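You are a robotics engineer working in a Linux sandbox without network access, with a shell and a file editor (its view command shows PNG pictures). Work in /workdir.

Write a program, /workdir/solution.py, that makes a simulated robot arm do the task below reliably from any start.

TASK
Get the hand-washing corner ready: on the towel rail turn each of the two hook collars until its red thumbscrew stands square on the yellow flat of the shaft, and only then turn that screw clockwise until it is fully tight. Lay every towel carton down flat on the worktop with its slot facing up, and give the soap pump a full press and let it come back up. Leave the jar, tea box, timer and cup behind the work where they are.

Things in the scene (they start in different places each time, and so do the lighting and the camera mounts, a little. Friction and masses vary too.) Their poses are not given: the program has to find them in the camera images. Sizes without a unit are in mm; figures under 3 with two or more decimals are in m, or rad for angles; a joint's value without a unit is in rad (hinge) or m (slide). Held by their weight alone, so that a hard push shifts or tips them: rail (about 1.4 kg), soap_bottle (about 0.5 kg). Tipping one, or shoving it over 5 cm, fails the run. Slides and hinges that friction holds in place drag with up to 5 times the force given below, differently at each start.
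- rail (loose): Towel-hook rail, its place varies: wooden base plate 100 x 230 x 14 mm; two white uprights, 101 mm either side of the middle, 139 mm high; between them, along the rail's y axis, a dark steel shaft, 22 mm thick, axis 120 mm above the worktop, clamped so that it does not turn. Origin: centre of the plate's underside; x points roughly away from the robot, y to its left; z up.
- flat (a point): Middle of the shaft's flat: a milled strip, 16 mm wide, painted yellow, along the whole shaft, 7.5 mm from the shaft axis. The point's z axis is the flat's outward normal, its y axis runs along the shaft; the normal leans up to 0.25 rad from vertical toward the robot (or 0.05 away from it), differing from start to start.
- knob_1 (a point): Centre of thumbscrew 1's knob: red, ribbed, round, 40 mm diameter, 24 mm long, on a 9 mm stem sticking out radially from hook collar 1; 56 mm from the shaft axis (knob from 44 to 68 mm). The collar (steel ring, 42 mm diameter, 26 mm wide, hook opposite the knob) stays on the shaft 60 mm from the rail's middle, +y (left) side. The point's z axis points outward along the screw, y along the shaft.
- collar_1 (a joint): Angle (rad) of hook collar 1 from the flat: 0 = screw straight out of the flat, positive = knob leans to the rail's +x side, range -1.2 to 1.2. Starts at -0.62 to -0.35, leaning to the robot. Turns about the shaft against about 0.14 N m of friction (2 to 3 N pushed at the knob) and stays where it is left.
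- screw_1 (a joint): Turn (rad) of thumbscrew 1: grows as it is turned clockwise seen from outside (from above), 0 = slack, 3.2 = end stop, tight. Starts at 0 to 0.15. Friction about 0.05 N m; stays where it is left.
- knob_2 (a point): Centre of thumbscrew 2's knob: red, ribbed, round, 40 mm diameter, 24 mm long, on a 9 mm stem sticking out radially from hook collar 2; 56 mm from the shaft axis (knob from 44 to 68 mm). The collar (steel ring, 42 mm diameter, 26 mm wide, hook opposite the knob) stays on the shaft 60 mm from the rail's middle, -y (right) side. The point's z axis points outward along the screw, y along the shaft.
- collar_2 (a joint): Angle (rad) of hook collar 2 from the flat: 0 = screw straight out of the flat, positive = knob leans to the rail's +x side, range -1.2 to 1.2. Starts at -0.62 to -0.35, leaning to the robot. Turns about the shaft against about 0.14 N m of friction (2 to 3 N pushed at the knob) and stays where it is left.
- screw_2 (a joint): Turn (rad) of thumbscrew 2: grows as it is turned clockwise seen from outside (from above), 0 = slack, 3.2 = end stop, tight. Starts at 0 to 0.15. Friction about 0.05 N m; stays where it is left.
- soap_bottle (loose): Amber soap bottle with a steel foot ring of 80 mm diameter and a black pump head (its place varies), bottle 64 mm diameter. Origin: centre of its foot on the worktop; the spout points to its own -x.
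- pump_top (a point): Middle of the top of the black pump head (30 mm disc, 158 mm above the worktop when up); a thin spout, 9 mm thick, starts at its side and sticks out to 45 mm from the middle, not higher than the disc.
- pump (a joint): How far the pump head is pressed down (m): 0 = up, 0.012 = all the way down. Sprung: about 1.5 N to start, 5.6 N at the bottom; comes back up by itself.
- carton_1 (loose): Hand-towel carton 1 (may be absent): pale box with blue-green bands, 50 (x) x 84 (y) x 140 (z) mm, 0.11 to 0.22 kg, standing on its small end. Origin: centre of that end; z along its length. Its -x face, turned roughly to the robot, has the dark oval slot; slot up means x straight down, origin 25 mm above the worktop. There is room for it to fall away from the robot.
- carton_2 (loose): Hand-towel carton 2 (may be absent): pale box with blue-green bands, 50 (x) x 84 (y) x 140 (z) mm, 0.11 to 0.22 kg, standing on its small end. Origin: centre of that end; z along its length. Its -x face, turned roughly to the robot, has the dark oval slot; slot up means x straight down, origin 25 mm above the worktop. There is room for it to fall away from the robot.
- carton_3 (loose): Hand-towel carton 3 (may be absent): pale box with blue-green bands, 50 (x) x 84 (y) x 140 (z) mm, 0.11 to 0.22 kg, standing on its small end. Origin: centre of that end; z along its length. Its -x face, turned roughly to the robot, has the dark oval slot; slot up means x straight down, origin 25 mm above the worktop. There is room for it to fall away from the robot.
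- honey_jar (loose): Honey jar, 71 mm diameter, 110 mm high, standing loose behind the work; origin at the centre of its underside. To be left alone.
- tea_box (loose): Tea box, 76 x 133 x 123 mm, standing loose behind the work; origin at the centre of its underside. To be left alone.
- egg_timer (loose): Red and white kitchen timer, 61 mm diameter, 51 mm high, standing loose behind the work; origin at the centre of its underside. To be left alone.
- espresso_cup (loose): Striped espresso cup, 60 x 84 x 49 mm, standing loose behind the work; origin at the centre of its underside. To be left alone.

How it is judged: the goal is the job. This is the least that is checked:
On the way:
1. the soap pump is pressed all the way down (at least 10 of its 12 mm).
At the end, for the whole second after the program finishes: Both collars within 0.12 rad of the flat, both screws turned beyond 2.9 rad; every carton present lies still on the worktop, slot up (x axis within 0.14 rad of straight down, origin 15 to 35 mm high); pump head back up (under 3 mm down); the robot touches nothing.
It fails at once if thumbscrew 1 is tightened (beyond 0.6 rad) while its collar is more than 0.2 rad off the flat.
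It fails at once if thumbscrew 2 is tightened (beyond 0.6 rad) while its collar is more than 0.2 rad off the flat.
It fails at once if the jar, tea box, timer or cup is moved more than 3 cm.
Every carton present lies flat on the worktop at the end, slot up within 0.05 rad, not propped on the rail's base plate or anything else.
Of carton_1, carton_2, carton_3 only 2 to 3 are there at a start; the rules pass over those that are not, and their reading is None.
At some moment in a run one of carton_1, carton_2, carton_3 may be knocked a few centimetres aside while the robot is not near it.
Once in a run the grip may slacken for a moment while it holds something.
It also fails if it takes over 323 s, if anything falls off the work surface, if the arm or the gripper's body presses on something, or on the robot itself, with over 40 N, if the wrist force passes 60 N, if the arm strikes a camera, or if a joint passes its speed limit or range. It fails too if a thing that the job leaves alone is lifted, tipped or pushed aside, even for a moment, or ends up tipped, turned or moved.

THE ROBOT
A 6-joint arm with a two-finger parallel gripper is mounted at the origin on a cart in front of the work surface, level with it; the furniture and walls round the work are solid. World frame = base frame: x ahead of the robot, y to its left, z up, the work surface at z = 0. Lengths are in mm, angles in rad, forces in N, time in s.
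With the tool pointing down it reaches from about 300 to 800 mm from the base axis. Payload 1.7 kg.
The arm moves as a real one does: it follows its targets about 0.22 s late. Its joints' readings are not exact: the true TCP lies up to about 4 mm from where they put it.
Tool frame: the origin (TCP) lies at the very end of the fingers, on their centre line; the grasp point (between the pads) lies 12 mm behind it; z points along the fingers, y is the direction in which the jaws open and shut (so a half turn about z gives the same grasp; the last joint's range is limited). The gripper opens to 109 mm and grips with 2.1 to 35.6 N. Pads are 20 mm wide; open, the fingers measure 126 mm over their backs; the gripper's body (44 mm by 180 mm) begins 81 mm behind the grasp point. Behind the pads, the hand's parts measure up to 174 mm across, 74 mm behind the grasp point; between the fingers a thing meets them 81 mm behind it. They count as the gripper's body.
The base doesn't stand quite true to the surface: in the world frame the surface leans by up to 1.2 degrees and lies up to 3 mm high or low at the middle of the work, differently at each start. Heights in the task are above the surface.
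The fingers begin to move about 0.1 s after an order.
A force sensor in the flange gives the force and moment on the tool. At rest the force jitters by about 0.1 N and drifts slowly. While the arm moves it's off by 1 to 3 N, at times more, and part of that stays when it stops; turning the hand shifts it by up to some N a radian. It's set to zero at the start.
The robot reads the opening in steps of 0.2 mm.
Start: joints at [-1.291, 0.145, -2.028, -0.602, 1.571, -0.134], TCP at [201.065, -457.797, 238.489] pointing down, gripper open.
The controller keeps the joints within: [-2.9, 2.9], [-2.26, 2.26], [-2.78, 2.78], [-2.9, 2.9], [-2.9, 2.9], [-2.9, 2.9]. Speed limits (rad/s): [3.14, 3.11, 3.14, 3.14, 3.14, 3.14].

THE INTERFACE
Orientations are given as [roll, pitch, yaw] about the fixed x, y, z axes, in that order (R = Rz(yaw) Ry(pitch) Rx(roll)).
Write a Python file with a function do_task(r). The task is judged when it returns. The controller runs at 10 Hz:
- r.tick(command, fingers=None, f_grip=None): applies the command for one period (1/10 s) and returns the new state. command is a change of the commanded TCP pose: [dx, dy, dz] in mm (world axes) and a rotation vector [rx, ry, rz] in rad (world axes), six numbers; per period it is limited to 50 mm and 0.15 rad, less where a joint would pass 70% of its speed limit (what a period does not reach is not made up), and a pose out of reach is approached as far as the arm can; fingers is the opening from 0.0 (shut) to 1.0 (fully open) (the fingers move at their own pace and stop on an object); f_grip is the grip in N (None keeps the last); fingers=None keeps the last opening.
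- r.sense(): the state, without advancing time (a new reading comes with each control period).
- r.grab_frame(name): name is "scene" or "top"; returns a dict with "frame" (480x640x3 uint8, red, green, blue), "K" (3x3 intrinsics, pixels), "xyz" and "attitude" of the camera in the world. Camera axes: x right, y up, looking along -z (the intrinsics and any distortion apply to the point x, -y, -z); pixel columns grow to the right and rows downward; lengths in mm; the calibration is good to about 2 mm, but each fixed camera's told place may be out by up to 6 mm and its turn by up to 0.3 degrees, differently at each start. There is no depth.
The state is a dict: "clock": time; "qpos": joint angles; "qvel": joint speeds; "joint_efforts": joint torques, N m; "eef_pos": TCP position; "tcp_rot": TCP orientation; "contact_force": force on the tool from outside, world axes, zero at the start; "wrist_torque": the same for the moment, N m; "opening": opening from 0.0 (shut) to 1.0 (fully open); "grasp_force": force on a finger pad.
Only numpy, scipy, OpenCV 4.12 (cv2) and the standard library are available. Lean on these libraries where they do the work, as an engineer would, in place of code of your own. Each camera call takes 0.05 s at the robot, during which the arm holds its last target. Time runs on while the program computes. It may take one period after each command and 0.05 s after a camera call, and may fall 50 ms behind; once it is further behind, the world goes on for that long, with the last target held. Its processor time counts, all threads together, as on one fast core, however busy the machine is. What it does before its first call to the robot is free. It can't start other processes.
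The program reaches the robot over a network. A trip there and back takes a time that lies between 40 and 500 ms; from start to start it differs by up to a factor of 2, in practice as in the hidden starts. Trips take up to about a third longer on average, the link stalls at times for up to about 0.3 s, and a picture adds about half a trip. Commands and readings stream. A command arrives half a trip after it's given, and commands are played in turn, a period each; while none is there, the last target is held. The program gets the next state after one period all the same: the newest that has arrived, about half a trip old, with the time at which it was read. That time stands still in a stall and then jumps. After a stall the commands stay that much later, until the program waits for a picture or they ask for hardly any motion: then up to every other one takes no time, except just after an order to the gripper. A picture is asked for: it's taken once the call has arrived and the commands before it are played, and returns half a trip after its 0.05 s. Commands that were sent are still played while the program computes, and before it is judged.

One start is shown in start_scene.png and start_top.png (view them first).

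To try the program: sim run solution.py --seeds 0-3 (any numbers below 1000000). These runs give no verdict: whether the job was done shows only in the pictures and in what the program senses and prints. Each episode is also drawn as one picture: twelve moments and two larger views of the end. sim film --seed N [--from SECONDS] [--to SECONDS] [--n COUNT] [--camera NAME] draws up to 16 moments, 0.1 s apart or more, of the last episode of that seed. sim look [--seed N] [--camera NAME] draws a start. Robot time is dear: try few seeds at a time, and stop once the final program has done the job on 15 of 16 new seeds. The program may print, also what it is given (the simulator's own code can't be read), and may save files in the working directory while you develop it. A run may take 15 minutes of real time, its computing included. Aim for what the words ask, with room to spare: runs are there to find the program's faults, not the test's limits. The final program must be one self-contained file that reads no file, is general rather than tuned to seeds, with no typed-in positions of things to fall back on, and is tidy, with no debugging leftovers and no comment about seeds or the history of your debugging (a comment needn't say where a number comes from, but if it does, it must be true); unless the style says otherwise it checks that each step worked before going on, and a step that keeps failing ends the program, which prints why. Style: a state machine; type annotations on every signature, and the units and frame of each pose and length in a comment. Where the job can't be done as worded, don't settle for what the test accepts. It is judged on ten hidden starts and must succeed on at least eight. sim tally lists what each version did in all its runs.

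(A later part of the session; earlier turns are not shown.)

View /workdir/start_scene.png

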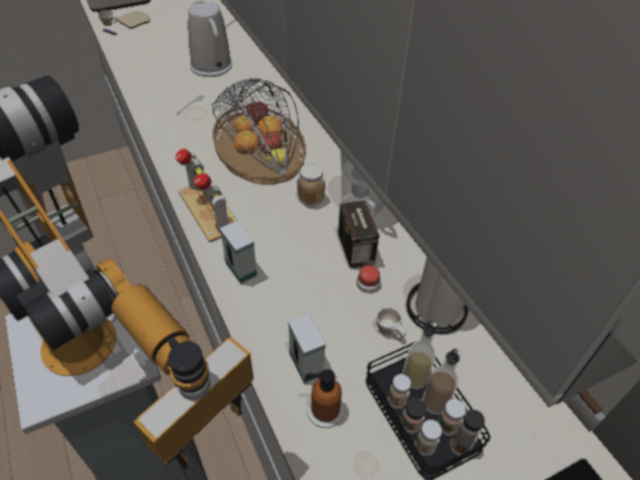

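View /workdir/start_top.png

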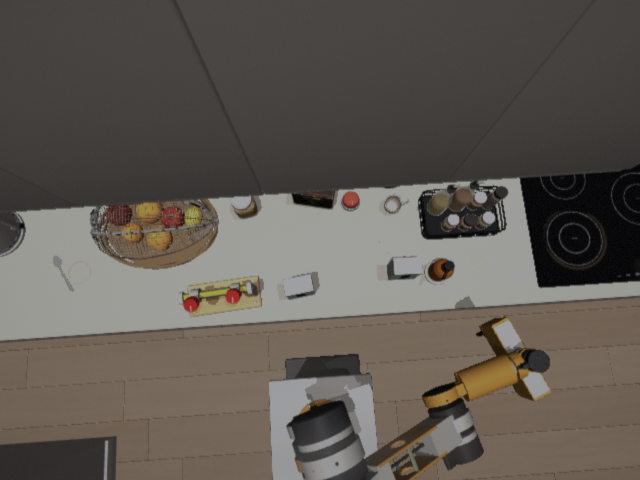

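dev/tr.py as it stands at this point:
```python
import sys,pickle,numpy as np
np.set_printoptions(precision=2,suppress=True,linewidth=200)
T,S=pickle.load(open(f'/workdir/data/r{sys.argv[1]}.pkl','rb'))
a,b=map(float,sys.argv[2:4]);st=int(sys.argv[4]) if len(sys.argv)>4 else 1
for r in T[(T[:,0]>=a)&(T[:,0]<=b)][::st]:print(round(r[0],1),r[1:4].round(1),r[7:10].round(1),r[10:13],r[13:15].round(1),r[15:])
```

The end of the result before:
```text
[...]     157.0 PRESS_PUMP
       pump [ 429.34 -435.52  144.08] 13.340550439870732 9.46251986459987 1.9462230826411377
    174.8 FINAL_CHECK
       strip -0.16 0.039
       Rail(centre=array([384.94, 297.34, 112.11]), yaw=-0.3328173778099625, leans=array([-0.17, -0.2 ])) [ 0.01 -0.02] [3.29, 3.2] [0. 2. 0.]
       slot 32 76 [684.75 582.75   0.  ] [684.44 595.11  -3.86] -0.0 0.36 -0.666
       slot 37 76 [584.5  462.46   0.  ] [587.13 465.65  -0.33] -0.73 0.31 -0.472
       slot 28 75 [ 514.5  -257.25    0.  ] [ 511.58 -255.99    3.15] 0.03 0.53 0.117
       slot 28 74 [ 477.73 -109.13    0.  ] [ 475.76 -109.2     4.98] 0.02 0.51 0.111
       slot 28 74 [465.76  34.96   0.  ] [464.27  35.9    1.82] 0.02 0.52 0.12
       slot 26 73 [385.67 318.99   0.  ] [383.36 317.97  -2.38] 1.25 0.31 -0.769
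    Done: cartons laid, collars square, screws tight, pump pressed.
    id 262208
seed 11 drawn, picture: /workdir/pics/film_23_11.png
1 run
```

```bash
cd /workdir; python3 dev/tr.py 262208 73.5 80 3; echo; python3 dev/tr.py 262208 85 92.5 3;echo; python3 dev/tr.py 262208 99 123 4; python3 - <<'E'
import pickle,cv2,numpy as np
T,S=pickle.load(open('/workdir/data/r262208.pkl','rb'))
print([(round(s[0]),s[1]) for s in S])
t=[s[2]['frame'][230:330,140:300,::-1] for s in S if s[1]==0]
cv2.imwrite('/workdir/pics/a.png',cv2.resize(np.vstack([np.hstack(t[1:3]),np.hstack(t[3:5])]),None,fx=4,fy=4,interpolation=cv2.INTER_CUBIC))
E
```

View /workdir/pics/a.png

```text
73.5 [393.6 356.2 152.4] [ 0.4  4.1 -0.1] [ 0.37  0.24 -0.01] [70.  0.] [ 0.89  0.52 -1.88 -0.55  0.84 -0.27]
73.8 [393.6 356.  152.1] [ 0.3  4.5 -0.3] [ 0.38  0.24 -0.01] [70.  0.] [ 0.89  0.52 -1.88 -0.55  0.84 -0.27]
74.1 [393.6 356.  152.1] [ 0.2  4.1 -0.3] [ 0.35  0.23 -0.01] [70.  0.] [ 0.89  0.52 -1.88 -0.55  0.84 -0.27]
74.5 [393.6 356.  152.1] [ 0.1  4.3 -0.2] [0.37 0.24 0.  ] [58.4  0. ] [ 0.89  0.52 -1.88 -0.55  0.84 -0.27]
74.7 [393.6 356.  152.1] [ 0.   4.1 -0.7] [ 0.36  0.24 -0.01] [46.8  0. ] [ 0.89  0.52 -1.88 -0.55  0.84 -0.27]
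75.0 [393.8 355.9 152.3] [ 0.7  4.7 -0.3] [0.38 0.2  0.08] [39.9 10. ] [ 0.89  0.52 -1.88 -0.55  0.84 -0.27]
75.3 [393.8 355.9 152.3] [ 0.8  4.2 -0.6] [0.37 0.18 0.09] [39.5 33. ] [ 0.89  0.52 -1.88 -0.55  0.84 -0.27]
75.6 [393.8 355.9 152.3] [0.9 4.2 0. ] [0.38 0.17 0.09] [39.5 33. ] [ 0.89  0.52 -1.88 -0.55  0.84 -0.27]
75.9 [394.1 355.8 152.1] [-5.6  5.5 10.2] [-0.66 -0.13 -0.56] [39.5 33. ] [ 0.89  0.52 -1.88 -0.55  0.85 -0.28]
76.2 [396.8 356.2 152.9] [-7.5  2.8 15.5] [-1.55 -0.52 -0.98] [39.5 33. ] [ 0.88  0.52 -1.86 -0.52  0.87 -0.31]
76.6 [399.7 355.8 154.4] [-6.2  2.8 15.7] [-1.68 -0.35 -0.99] [39.5 33. ] [ 0.86  0.51 -1.82 -0.48  0.92 -0.35]
76.8 [402.3 355.5 155.6] [-7.4  2.7 16.9] [-1.85 -0.21 -1.01] [39.5 33. ] [ 0.84  0.51 -1.79 -0.43  0.96 -0.39]
77.1 [404.7 355.  156.8] [-2.8  3.5 11.4] [-1.1  -0.37 -0.56] [39.5 33.1] [ 0.82  0.51 -1.76 -0.39  1.   -0.43]
77.4 [406.6 354.2 158. ] [2.  5.4 1.5] [ 0.22 -0.88  0.32] [39.5 33.1] [ 0.8   0.51 -1.72 -0.33  1.05 -0.47]
77.8 [409.2 353.8 158.7] [4.1 2.9 3. ] [-0.21 -1.1   0.3 ] [39.5 33.1] [ 0.78  0.52 -1.67 -0.28  1.08 -0.5 ]
78.0 [410.9 353.6 159.1] [4.6 2.4 4.2] [-0.48 -1.26  0.33] [39.5 33.1] [ 0.77  0.52 -1.65 -0.24  1.11 -0.53]
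78.3 [410.9 353.6 159.2] [4.2 2.5 4.6] [-0.52 -1.25  0.35] [39.5 33.1] [ 0.77  0.53 -1.64 -0.24  1.11 -0.53]
78.6 [410.9 353.7 159.2] [4.4 2.6 4.3] [-0.52 -1.27  0.38] [39.5 33.1] [ 0.77  0.53 -1.64 -0.24  1.11 -0.53]
78.9 [410.8 353.7 159.2] [4.  2.2 5.2] [-0.54 -1.21  0.37] [39.7 20.1] [ 0.77  0.53 -1.64 -0.24  1.11 -0.53]
79.2 [409.5 353.4 157.5] [ 1.2  4.3 -0.8] [ 0.34  0.05 -0.02] [69.2  0. ] [ 0.77  0.53 -1.64 -0.23  1.11 -0.53]
79.5 [409.8 353.2 157.7] [ 0.7  4.2 -0.1] [ 0.34  0.05 -0.01] [70.  0.] [ 0.77  0.53 -1.64 -0.23  1.11 -0.53]
79.9 [410.9 354.9 161. ] [ 1.3  4.1 -1.7] [ 0.33  0.05 -0.02] [70.  0.] [ 0.77  0.53 -1.63 -0.22  1.11 -0.53]

85.0 [369.2 238.2 145.4] [-1.   4.9 -0.6] [0.39 0.33 0.01] [70.  0.] [ 0.83  0.49 -2.4  -1.18  0.64 -0.3 ]
85.3 [369.2 238.2 145.2] [-1.2  4.9 -0.5] [0.39 0.34 0.02] [70.  0.] [ 0.83  0.49 -2.4  -1.19  0.64 -0.3 ]
85.6 [369.2 238.2 145.2] [-0.8  5.  -0.7] [0.38 0.33 0.02] [70.  0.] [ 0.83  0.49 -2.4  -1.19  0.64 -0.3 ]
85.9 [369.2 238.1 145.2] [-0.8  4.8 -0.8] [0.38 0.34 0.01] [59.5  0. ] [ 0.83  0.49 -2.4  -1.19  0.64 -0.3 ]
86.3 [369.2 238.2 145.2] [-1.1  4.9 -0.7] [0.38 0.33 0.02] [46.6  0. ] [ 0.83  0.49 -2.4  -1.19  0.64 -0.3 ]
86.6 [369.1 238.  145. ] [-1.2  5.5 -1.9] [0.64 0.4  0.13] [39.9 10. ] [ 0.83  0.49 -2.4  -1.19  0.64 -0.3 ]
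86.9 [369.1 238.  145. ] [-0.8  6.  -1.7] [0.65 0.35 0.2 ] [39.5 33. ] [ 0.83  0.49 -2.4  -1.19  0.64 -0.3 ]
87.1 [369.1 238.  145. ] [-0.8  5.4 -1.6] [0.65 0.34 0.18] [39.5 33. ] [ 0.83  0.49 -2.4  -1.19  0.64 -0.3 ]
87.5 [369.4 237.6 144.9] [-2.   7.4  5.2] [ 0.05 -0.64  0.2 ] [39.5 33. ] [ 0.83  0.49 -2.4  -1.18  0.65 -0.31]
87.8 [371.  237.4 146.6] [-1.9  4.5  4.5] [-0.11 -0.64  0.01] [39.5 33.1] [ 0.81  0.46 -2.38 -1.13  0.69 -0.34]
88.0 [372.9 237.2 148.3] [-1.7  3.3  2.4] [-0.13 -0.49 -0.12] [39.5 33.1] [ 0.8   0.43 -2.36 -1.07  0.73 -0.37]
88.3 [375.3 237.  150.3] [-3.2  1.9  2.3] [-0.42 -0.36 -0.41] [39.5 33.1] [ 0.78  0.4  -2.33 -1.    0.78 -0.41]
88.6 [377.8 236.9 152. ] [-3.2  1.1  3.9] [-0.44 -0.28 -0.48] [39.5 33.1] [ 0.75  0.37 -2.3  -0.94  0.82 -0.45]
89.0 [380.2 236.7 153.5] [-2.6  1.4  2.9] [-0.45 -0.23 -0.51] [39.5 33. ] [ 0.73  0.35 -2.26 -0.87  0.86 -0.49]
89.3 [382.9 236.3 154.9] [-2.3  1.   3.4] [-0.48 -0.2  -0.51] [39.5 33. ] [ 0.71  0.34 -2.23 -0.8   0.9  -0.53]
89.5 [385.3 236.  156. ] [-2.8  2.   4.2] [-0.49 -0.18 -0.49] [39.5 33. ] [ 0.69  0.33 -2.19 -0.74  0.94 -0.56]
89.9 [388.1 235.7 157.1] [-2.4  2.   3.9] [-0.53 -0.15 -0.47] [39.5 33. ] [ 0.67  0.32 -2.15 -0.67  0.98 -0.6 ]
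90.1 [390.1 235.4 157.7] [-2.7  2.7  4.4] [-0.55 -0.12 -0.46] [39.5 33. ] [ 0.66  0.32 -2.12 -0.62  1.01 -0.63]
90.4 [393.  234.9 158.8] [ 1.4  4.2 -5.1] [ 0.73 -0.65  0.03] [39.5 33.1] [ 0.64  0.32 -2.06 -0.54  1.05 -0.67]
90.8 [394.5 234.9 159.8] [ 0.3  3.6 -2.1] [ 0.35 -0.41 -0.16] [39.5 33. ] [ 0.63  0.32 -2.05 -0.51  1.06 -0.68]
91.0 [394.9 235.  159.7] [-1.8  2.2  3.1] [-0.37 -0.12 -0.35] [39.5 33. ] [ 0.63  0.32 -2.04 -0.51  1.06 -0.68]
91.4 [394.9 235.  159.6] [-3.3  2.6  5. ] [-0.58  0.04 -0.41] [39.5 33. ] [ 0.63  0.32 -2.04 -0.51  1.07 -0.68]
91.6 [394.1 235.3 158.8] [-1.7  5.1 -3.7] [ 0.61  0.41 -0.22] [42.3  0.7] [ 0.63  0.32 -2.04 -0.5   1.07 -0.68]
91.9 [394.2 235.  158.6] [ 0.9  4.1 -0.6] [ 0.34  0.04 -0.02] [69.9  0. ] [ 0.63  0.32 -2.04 -0.5   1.07 -0.68]
92.2 [394.3 234.9 158.6] [ 1.   4.3 -0.5] [ 0.33  0.05 -0.02] [70.  0.] [ 0.63  0.32 -2.04 -0.5   1.07 -0.68]

99.0 [ 284.7 -124.   236.3] [-0.3 -1.   0.7] [0.03 0.04 0.  ] [66.  0.] [-0.64 -0.5  -2.59 -0.61  1.59  0.11]
99.4 [310.9  -7.6 234. ] [-0.3 -1.7  1. ] [ 0.02  0.04 -0.01] [66.  0.] [-0.23 -0.49 -2.62 -0.67  1.56  0.37]
99.8 [334.6 102.9 229.7] [ 0.2 -1.6  0.7] [ 0.03  0.06 -0.01] [66.  0.] [ 0.14 -0.3  -2.56 -0.81  1.52  0.6 ]
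100.2 [356.8 196.9 228.5] [ 1.2 -1.2  0.8] [ 0.03  0.08 -0.01] [66.  0.] [ 0.39 -0.09 -2.43 -0.89  1.49  0.73]
100.6 [387.6 322.3 228.5] [ 1.1 -0.2  0.1] [0.06 0.08 0.  ] [66.  0.] [ 0.61  0.18 -2.17 -0.91  1.45  0.8 ]
101.0 [394.7 361.2 214.6] [-0.1  0.2  1.1] [ 0.02  0.08 -0.  ] [66.  0.] [ 0.67  0.28 -2.08 -0.92  1.44  0.81]
101.4 [395.  363.3 207.6] [ 1.  -0.3  0.6] [ 0.01  0.11 -0.01] [66.  0.] [ 0.67  0.3  -2.09 -0.95  1.44  0.81]
101.8 [395.1 363.5 204.3] [ 0.3 -0.5  1.3] [0.01 0.09 0.  ] [66.  0.] [ 0.67  0.31 -2.09 -0.96  1.44  0.81]
102.2 [398.8 363.1 179.7] [0.7 0.2 1.1] [0.01 0.1  0.01] [66.  0.] [ 0.67  0.37 -2.12 -1.04  1.44  0.8 ]
102.6 [403.  361.8 158.7] [0.4 0.1 1.4] [ 0.03  0.09 -0.  ] [66.  0.] [ 0.66  0.43 -2.13 -1.12  1.44  0.8 ]
103.0 [403.5 362.  157.8] [0.4 0.2 1.7] [0.02 0.09 0.  ] [66.  0.] [ 0.66  0.44 -2.13 -1.13  1.44  0.8 ]
103.4 [403.5 361.9 157.4] [0.1 0.5 1.7] [0.01 0.1  0.01] [66.  0.] [ 0.66  0.44 -2.13 -1.13  1.44  0.8 ]
103.8 [403.5 361.9 157.4] [0.3 0.5 1.5] [0.02 0.09 0.01] [62.9  0. ] [ 0.66  0.44 -2.13 -1.13  1.44  0.8 ]
104.1 [403.5 361.9 157.3] [0.3 0.4 1.6] [0.02 0.1  0.01] [51.1  0. ] [ 0.66  0.44 -2.13 -1.13  1.44  0.8 ]
104.6 [403.3 362.2 157.4] [ 1.  -0.4  1.5] [-0.18  0.1  -0.04] [40.   2.1] [ 0.66  0.44 -2.13 -1.13  1.44  0.8 ]
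105.0 [403.4 362.2 157.4] [ 0.8 -0.2  1.6] [-0.18  0.1  -0.04] [40.   2.1] [ 0.66  0.44 -2.13 -1.13  1.44  0.8 ]
105.4 [403.3 362.2 157.4] [1.  0.5 0.6] [0.01 0.11 0.  ] [59.6  0. ] [ 0.66  0.44 -2.13 -1.13  1.44  0.8 ]
105.8 [403.3 362.2 157.4] [0.9 0.4 0.7] [ 0.02  0.11 -0.01] [60.  0.] [ 0.66  0.44 -2.13 -1.13  1.44  0.8 ]
106.2 [403.3 362.2 157.4] [0.7 0.1 1.8] [ 0.02  0.09 -0.  ] [60.  0.] [ 0.66  0.44 -2.13 -1.13  1.44  0.65]
106.6 [403.3 362.2 157.4] [1.3 1.6 1.1] [ 0.01  0.12 -0.02] [60.  0.] [ 0.66  0.44 -2.13 -1.13  1.44  0.25]
107.0 [403.3 362.2 157.4] [0.9 2.3 1.2] [ 0.02  0.11 -0.  ] [60.  0.] [ 0.66  0.44 -2.13 -1.13  1.44 -0.17]
107.4 [403.3 362.2 157.4] [0.8 3.2 1.8] [ 0.01  0.11 -0.01] [60.  0.] [ 0.66  0.44 -2.13 -1.13  1.44 -0.59]
107.8 [403.4 362.1 157.5] [0.2 3.1 0.8] [ 0.02  0.11 -0.01] [60.  0.] [ 0.66  0.44 -2.13 -1.13  1.44 -0.76]
108.2 [403.5 361.9 157.1] [0.4 2.9 1.1] [ 0.02  0.12 -0.02] [60.  0.] [ 0.66  0.44 -2.13 -1.13  1.44 -0.77]
108.6 [403.5 361.9 157.1] [0.7 2.7 1.2] [ 0.02  0.12 -0.02] [60.  0.] [ 0.66  0.44 -2.13 -1.13  1.44 -0.77]
109.0 [404.1 361.7 157.6] [2.8 1.8 3.7] [-0.03 -0.75  0.03] [44.4  2. ] [ 0.66  0.44 -2.13 -1.13  1.44 -0.77]
109.3 [404.2 361.8 157.6] [1.5 2.6 5. ] [-0.1  -0.55  0.05] [39.5 30. ] [ 0.66  0.44 -2.13 -1.13  1.44 -0.77]
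109.8 [404.2 361.8 157.6] [2.  3.  6.5] [-0.04 -0.71  0.07] [39.5 30. ] [ 0.66  0.44 -2.13 -1.13  1.44 -0.77]
110.2 [404.2 361.8 157.6] [1.6 3.  6.5] [-0.04 -0.73  0.07] [39.5 30. ] [ 0.66  0.44 -2.13 -1.13  1.44 -0.77]
110.6 [404.2 361.8 157.6] [2.1 3.  6.6] [-0.03 -0.72  0.06] [39.5 30. ] [ 0.66  0.44 -2.13 -1.13  1.44 -0.77]
111.0 [404.2 361.8 157.6] [1.8 2.9 6.1] [-0.05 -0.72  0.08] [39.5 30. ] [ 0.66  0.44 -2.13 -1.13  1.44 -0.77]
111.4 [404.2 361.8 157.6] [3.7 2.5 6.3] [-0.03 -0.9   0.23] [39.5 30. ] [ 0.66  0.44 -2.13 -1.13  1.44 -0.63]
111.8 [404.2 361.8 157.7] [5.9 2.5 6.8] [ 0.03 -1.03  0.23] [39.5 29.9] [ 0.66  0.44 -2.13 -1.13  1.44 -0.37]
112.2 [404.2 361.8 157.7] [4.6 1.4 5. ] [ 0.11 -0.85  0.26] [39.5 29.9] [ 0.66  0.44 -2.13 -1.13  1.44 -0.11]
112.6 [404.2 361.9 157.6] [ 2.9  0.7 10. ] [ 0.26 -0.55  0.27] [39.5 29.8] [ 0.66  0.44 -2.13 -1.13  1.44  0.17]
113.0 [404.3 362.  157.6] [ 2.4  0.2 10.3] [ 0.23 -0.52  0.27] [39.5 29.8] [ 0.66  0.44 -2.13 -1.13  1.44  0.46]
113.4 [404.4 362.  157.6] [ 2.3  0.3 10.3] [ 0.22 -0.7   0.28] [39.5 29.8] [ 0.66  0.44 -2.13 -1.13  1.44  0.75]
113.8 [404.5 362.1 157.6] [ 0.9 -1.1 11.4] [ 0.31 -0.84  0.3 ] [39.5 29.8] [ 0.66  0.44 -2.13 -1.13  1.44  1.01]
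114.2 [404.7 362.2 157.6] [ 0.9 -0.3 10.9] [ 0.24 -1.02  0.28] [39.5 29.8] [ 0.66  0.44 -2.13 -1.13  1.44  1.26]
114.6 [404.7 362.  157.5] [ 2.1 -1.5 10.9] [-0.02 -1.3   0.26] [39.5 29.9] [ 0.66  0.44 -2.13 -1.13  1.44  1.56]
115.0 [404.9 361.9 157.6] [ 0.9 -1.7 10.6] [-0.22 -1.28  0.19] [39.5 29.9] [ 0.66  0.44 -2.13 -1.13  1.44  1.85]
115.4 [405.1 361.9 157.6] [-0.3 -2.3 12.7] [-0.66 -1.13  0.11] [39.5 29.9] [ 0.66  0.44 -2.13 -1.13  1.44  2.09]
115.8 [405.1 361.9 157.6] [-1.3 -3.  13.6] [-0.75 -0.97  0.1 ] [39.5 29.9] [ 0.66  0.44 -2.13 -1.13  1.44  2.15]
116.2 [405.1 361.9 157.6] [-1.3 -3.2 13.9] [-0.8  -0.92  0.07] [39.5 29.9] [ 0.66  0.44 -2.13 -1.13  1.44  2.17]
116.6 [405.1 361.9 157.6] [-0.6 -4.1 14.2] [-0.87 -0.94  0.07] [39.5 29.9] [ 0.66  0.44 -2.13 -1.13  1.44  2.21]
117.0 [405.1 361.9 157.6] [-1.7 -3.7 13.5] [-0.92 -0.95  0.05] [39.5 29.9] [ 0.66  0.44 -2.13 -1.13  1.44  2.24]
117.4 [405.2 361.9 157.6] [-1.4 -3.6 14.3] [-0.95 -0.89  0.05] [39.5 29.9] [ 0.66  0.44 -2.13 -1.13  1.44  2.27]
117.8 [405.2 361.8 157.6] [-1.6 -3.5 14.5] [-1.01 -0.92  0.03] [39.5 29.9] [ 0.66  0.44 -2.13 -1.13  1.44  2.31]
118.2 [405.2 361.8 157.6] [-1.5 -2.9 14.3] [-0.83 -1.06  0.07] [39.5 29.9] [ 0.66  0.44 -2.13 -1.13  1.44  2.34]
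118.6 [405.2 361.9 157.6] [-1.1 -3.1 14.5] [-0.87 -1.06  0.06] [39.5 29.9] [ 0.66  0.44 -2.13 -1.13  1.44  2.37]
119.0 [405.2 361.8 157.6] [-1.8 -2.5 13.9] [-0.94 -1.05  0.04] [39.5 29.9] [ 0.66  0.44 -2.13 -1.13  1.44  2.4 ]
119.4 [405.2 361.8 157.6] [-0.8 -3.1 13.6] [-0.95 -0.98  0.05] [39.5 29.9] [ 0.66  0.44 -2.13 -1.13  1.44  2.44]
119.8 [405.2 361.8 157.6] [-2.4 -3.1 14.1] [-1.01 -0.97  0.02] [39.5 29.9] [ 0.66  0.44 -2.13 -1.13  1.44  2.47]
120.2 [405.2 361.8 157.6] [-1.7 -3.4 13.7] [-1.04 -0.98  0.01] [39.5 29.9] [ 0.66  0.44 -2.13 -1.13  1.44  2.5 ]
120.6 [405.2 361.9 157.6] [-0.  -1.1 12.6] [-0.55 -1.28  0.33] [39.5 29.9] [ 0.66  0.44 -2.13 -1.13  1.44  2.53]
121.0 [405.2 361.9 157.6] [-0.1  0.3 13.7] [-0.48 -1.36  0.43] [39.5 29.9] [ 0.66  0.44 -2.13 -1.13  1.44  2.56]
121.4 [404.  361.9 156.4] [-2.2  0.3  0.5] [-0.    0.11 -0.02] [58.6  0. ] [ 0.66  0.44 -2.13 -1.13  1.44  2.58]
121.8 [403.9 362.1 156.4] [-2.1  0.9 -0. ] [ 0.02  0.1  -0.03] [60.  0.] [ 0.66  0.44 -2.13 -1.13  1.44  2.58]
122.2 [399.1 361.1 171.2] [-1.1  0.8 -0.9] [ 0.01  0.11 -0.02] [60.  0.] [ 0.67  0.39 -2.12 -1.07  1.44  2.59]
122.6 [395.1 363.3 202. ] [-1.4  0.7  0.2] [ 0.    0.11 -0.02] [60.  0.] [ 0.67  0.31 -2.1  -0.97  1.44  2.6 ]
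[(0, 0), (0, 1), (4, 1), (12, 1), (21, 1), (30, 0), (30, 1), (96, 0), (96, 1), (128, 0), (128, 1), (157, 0), (157, 1), (177, 0), (177, 1)]
```

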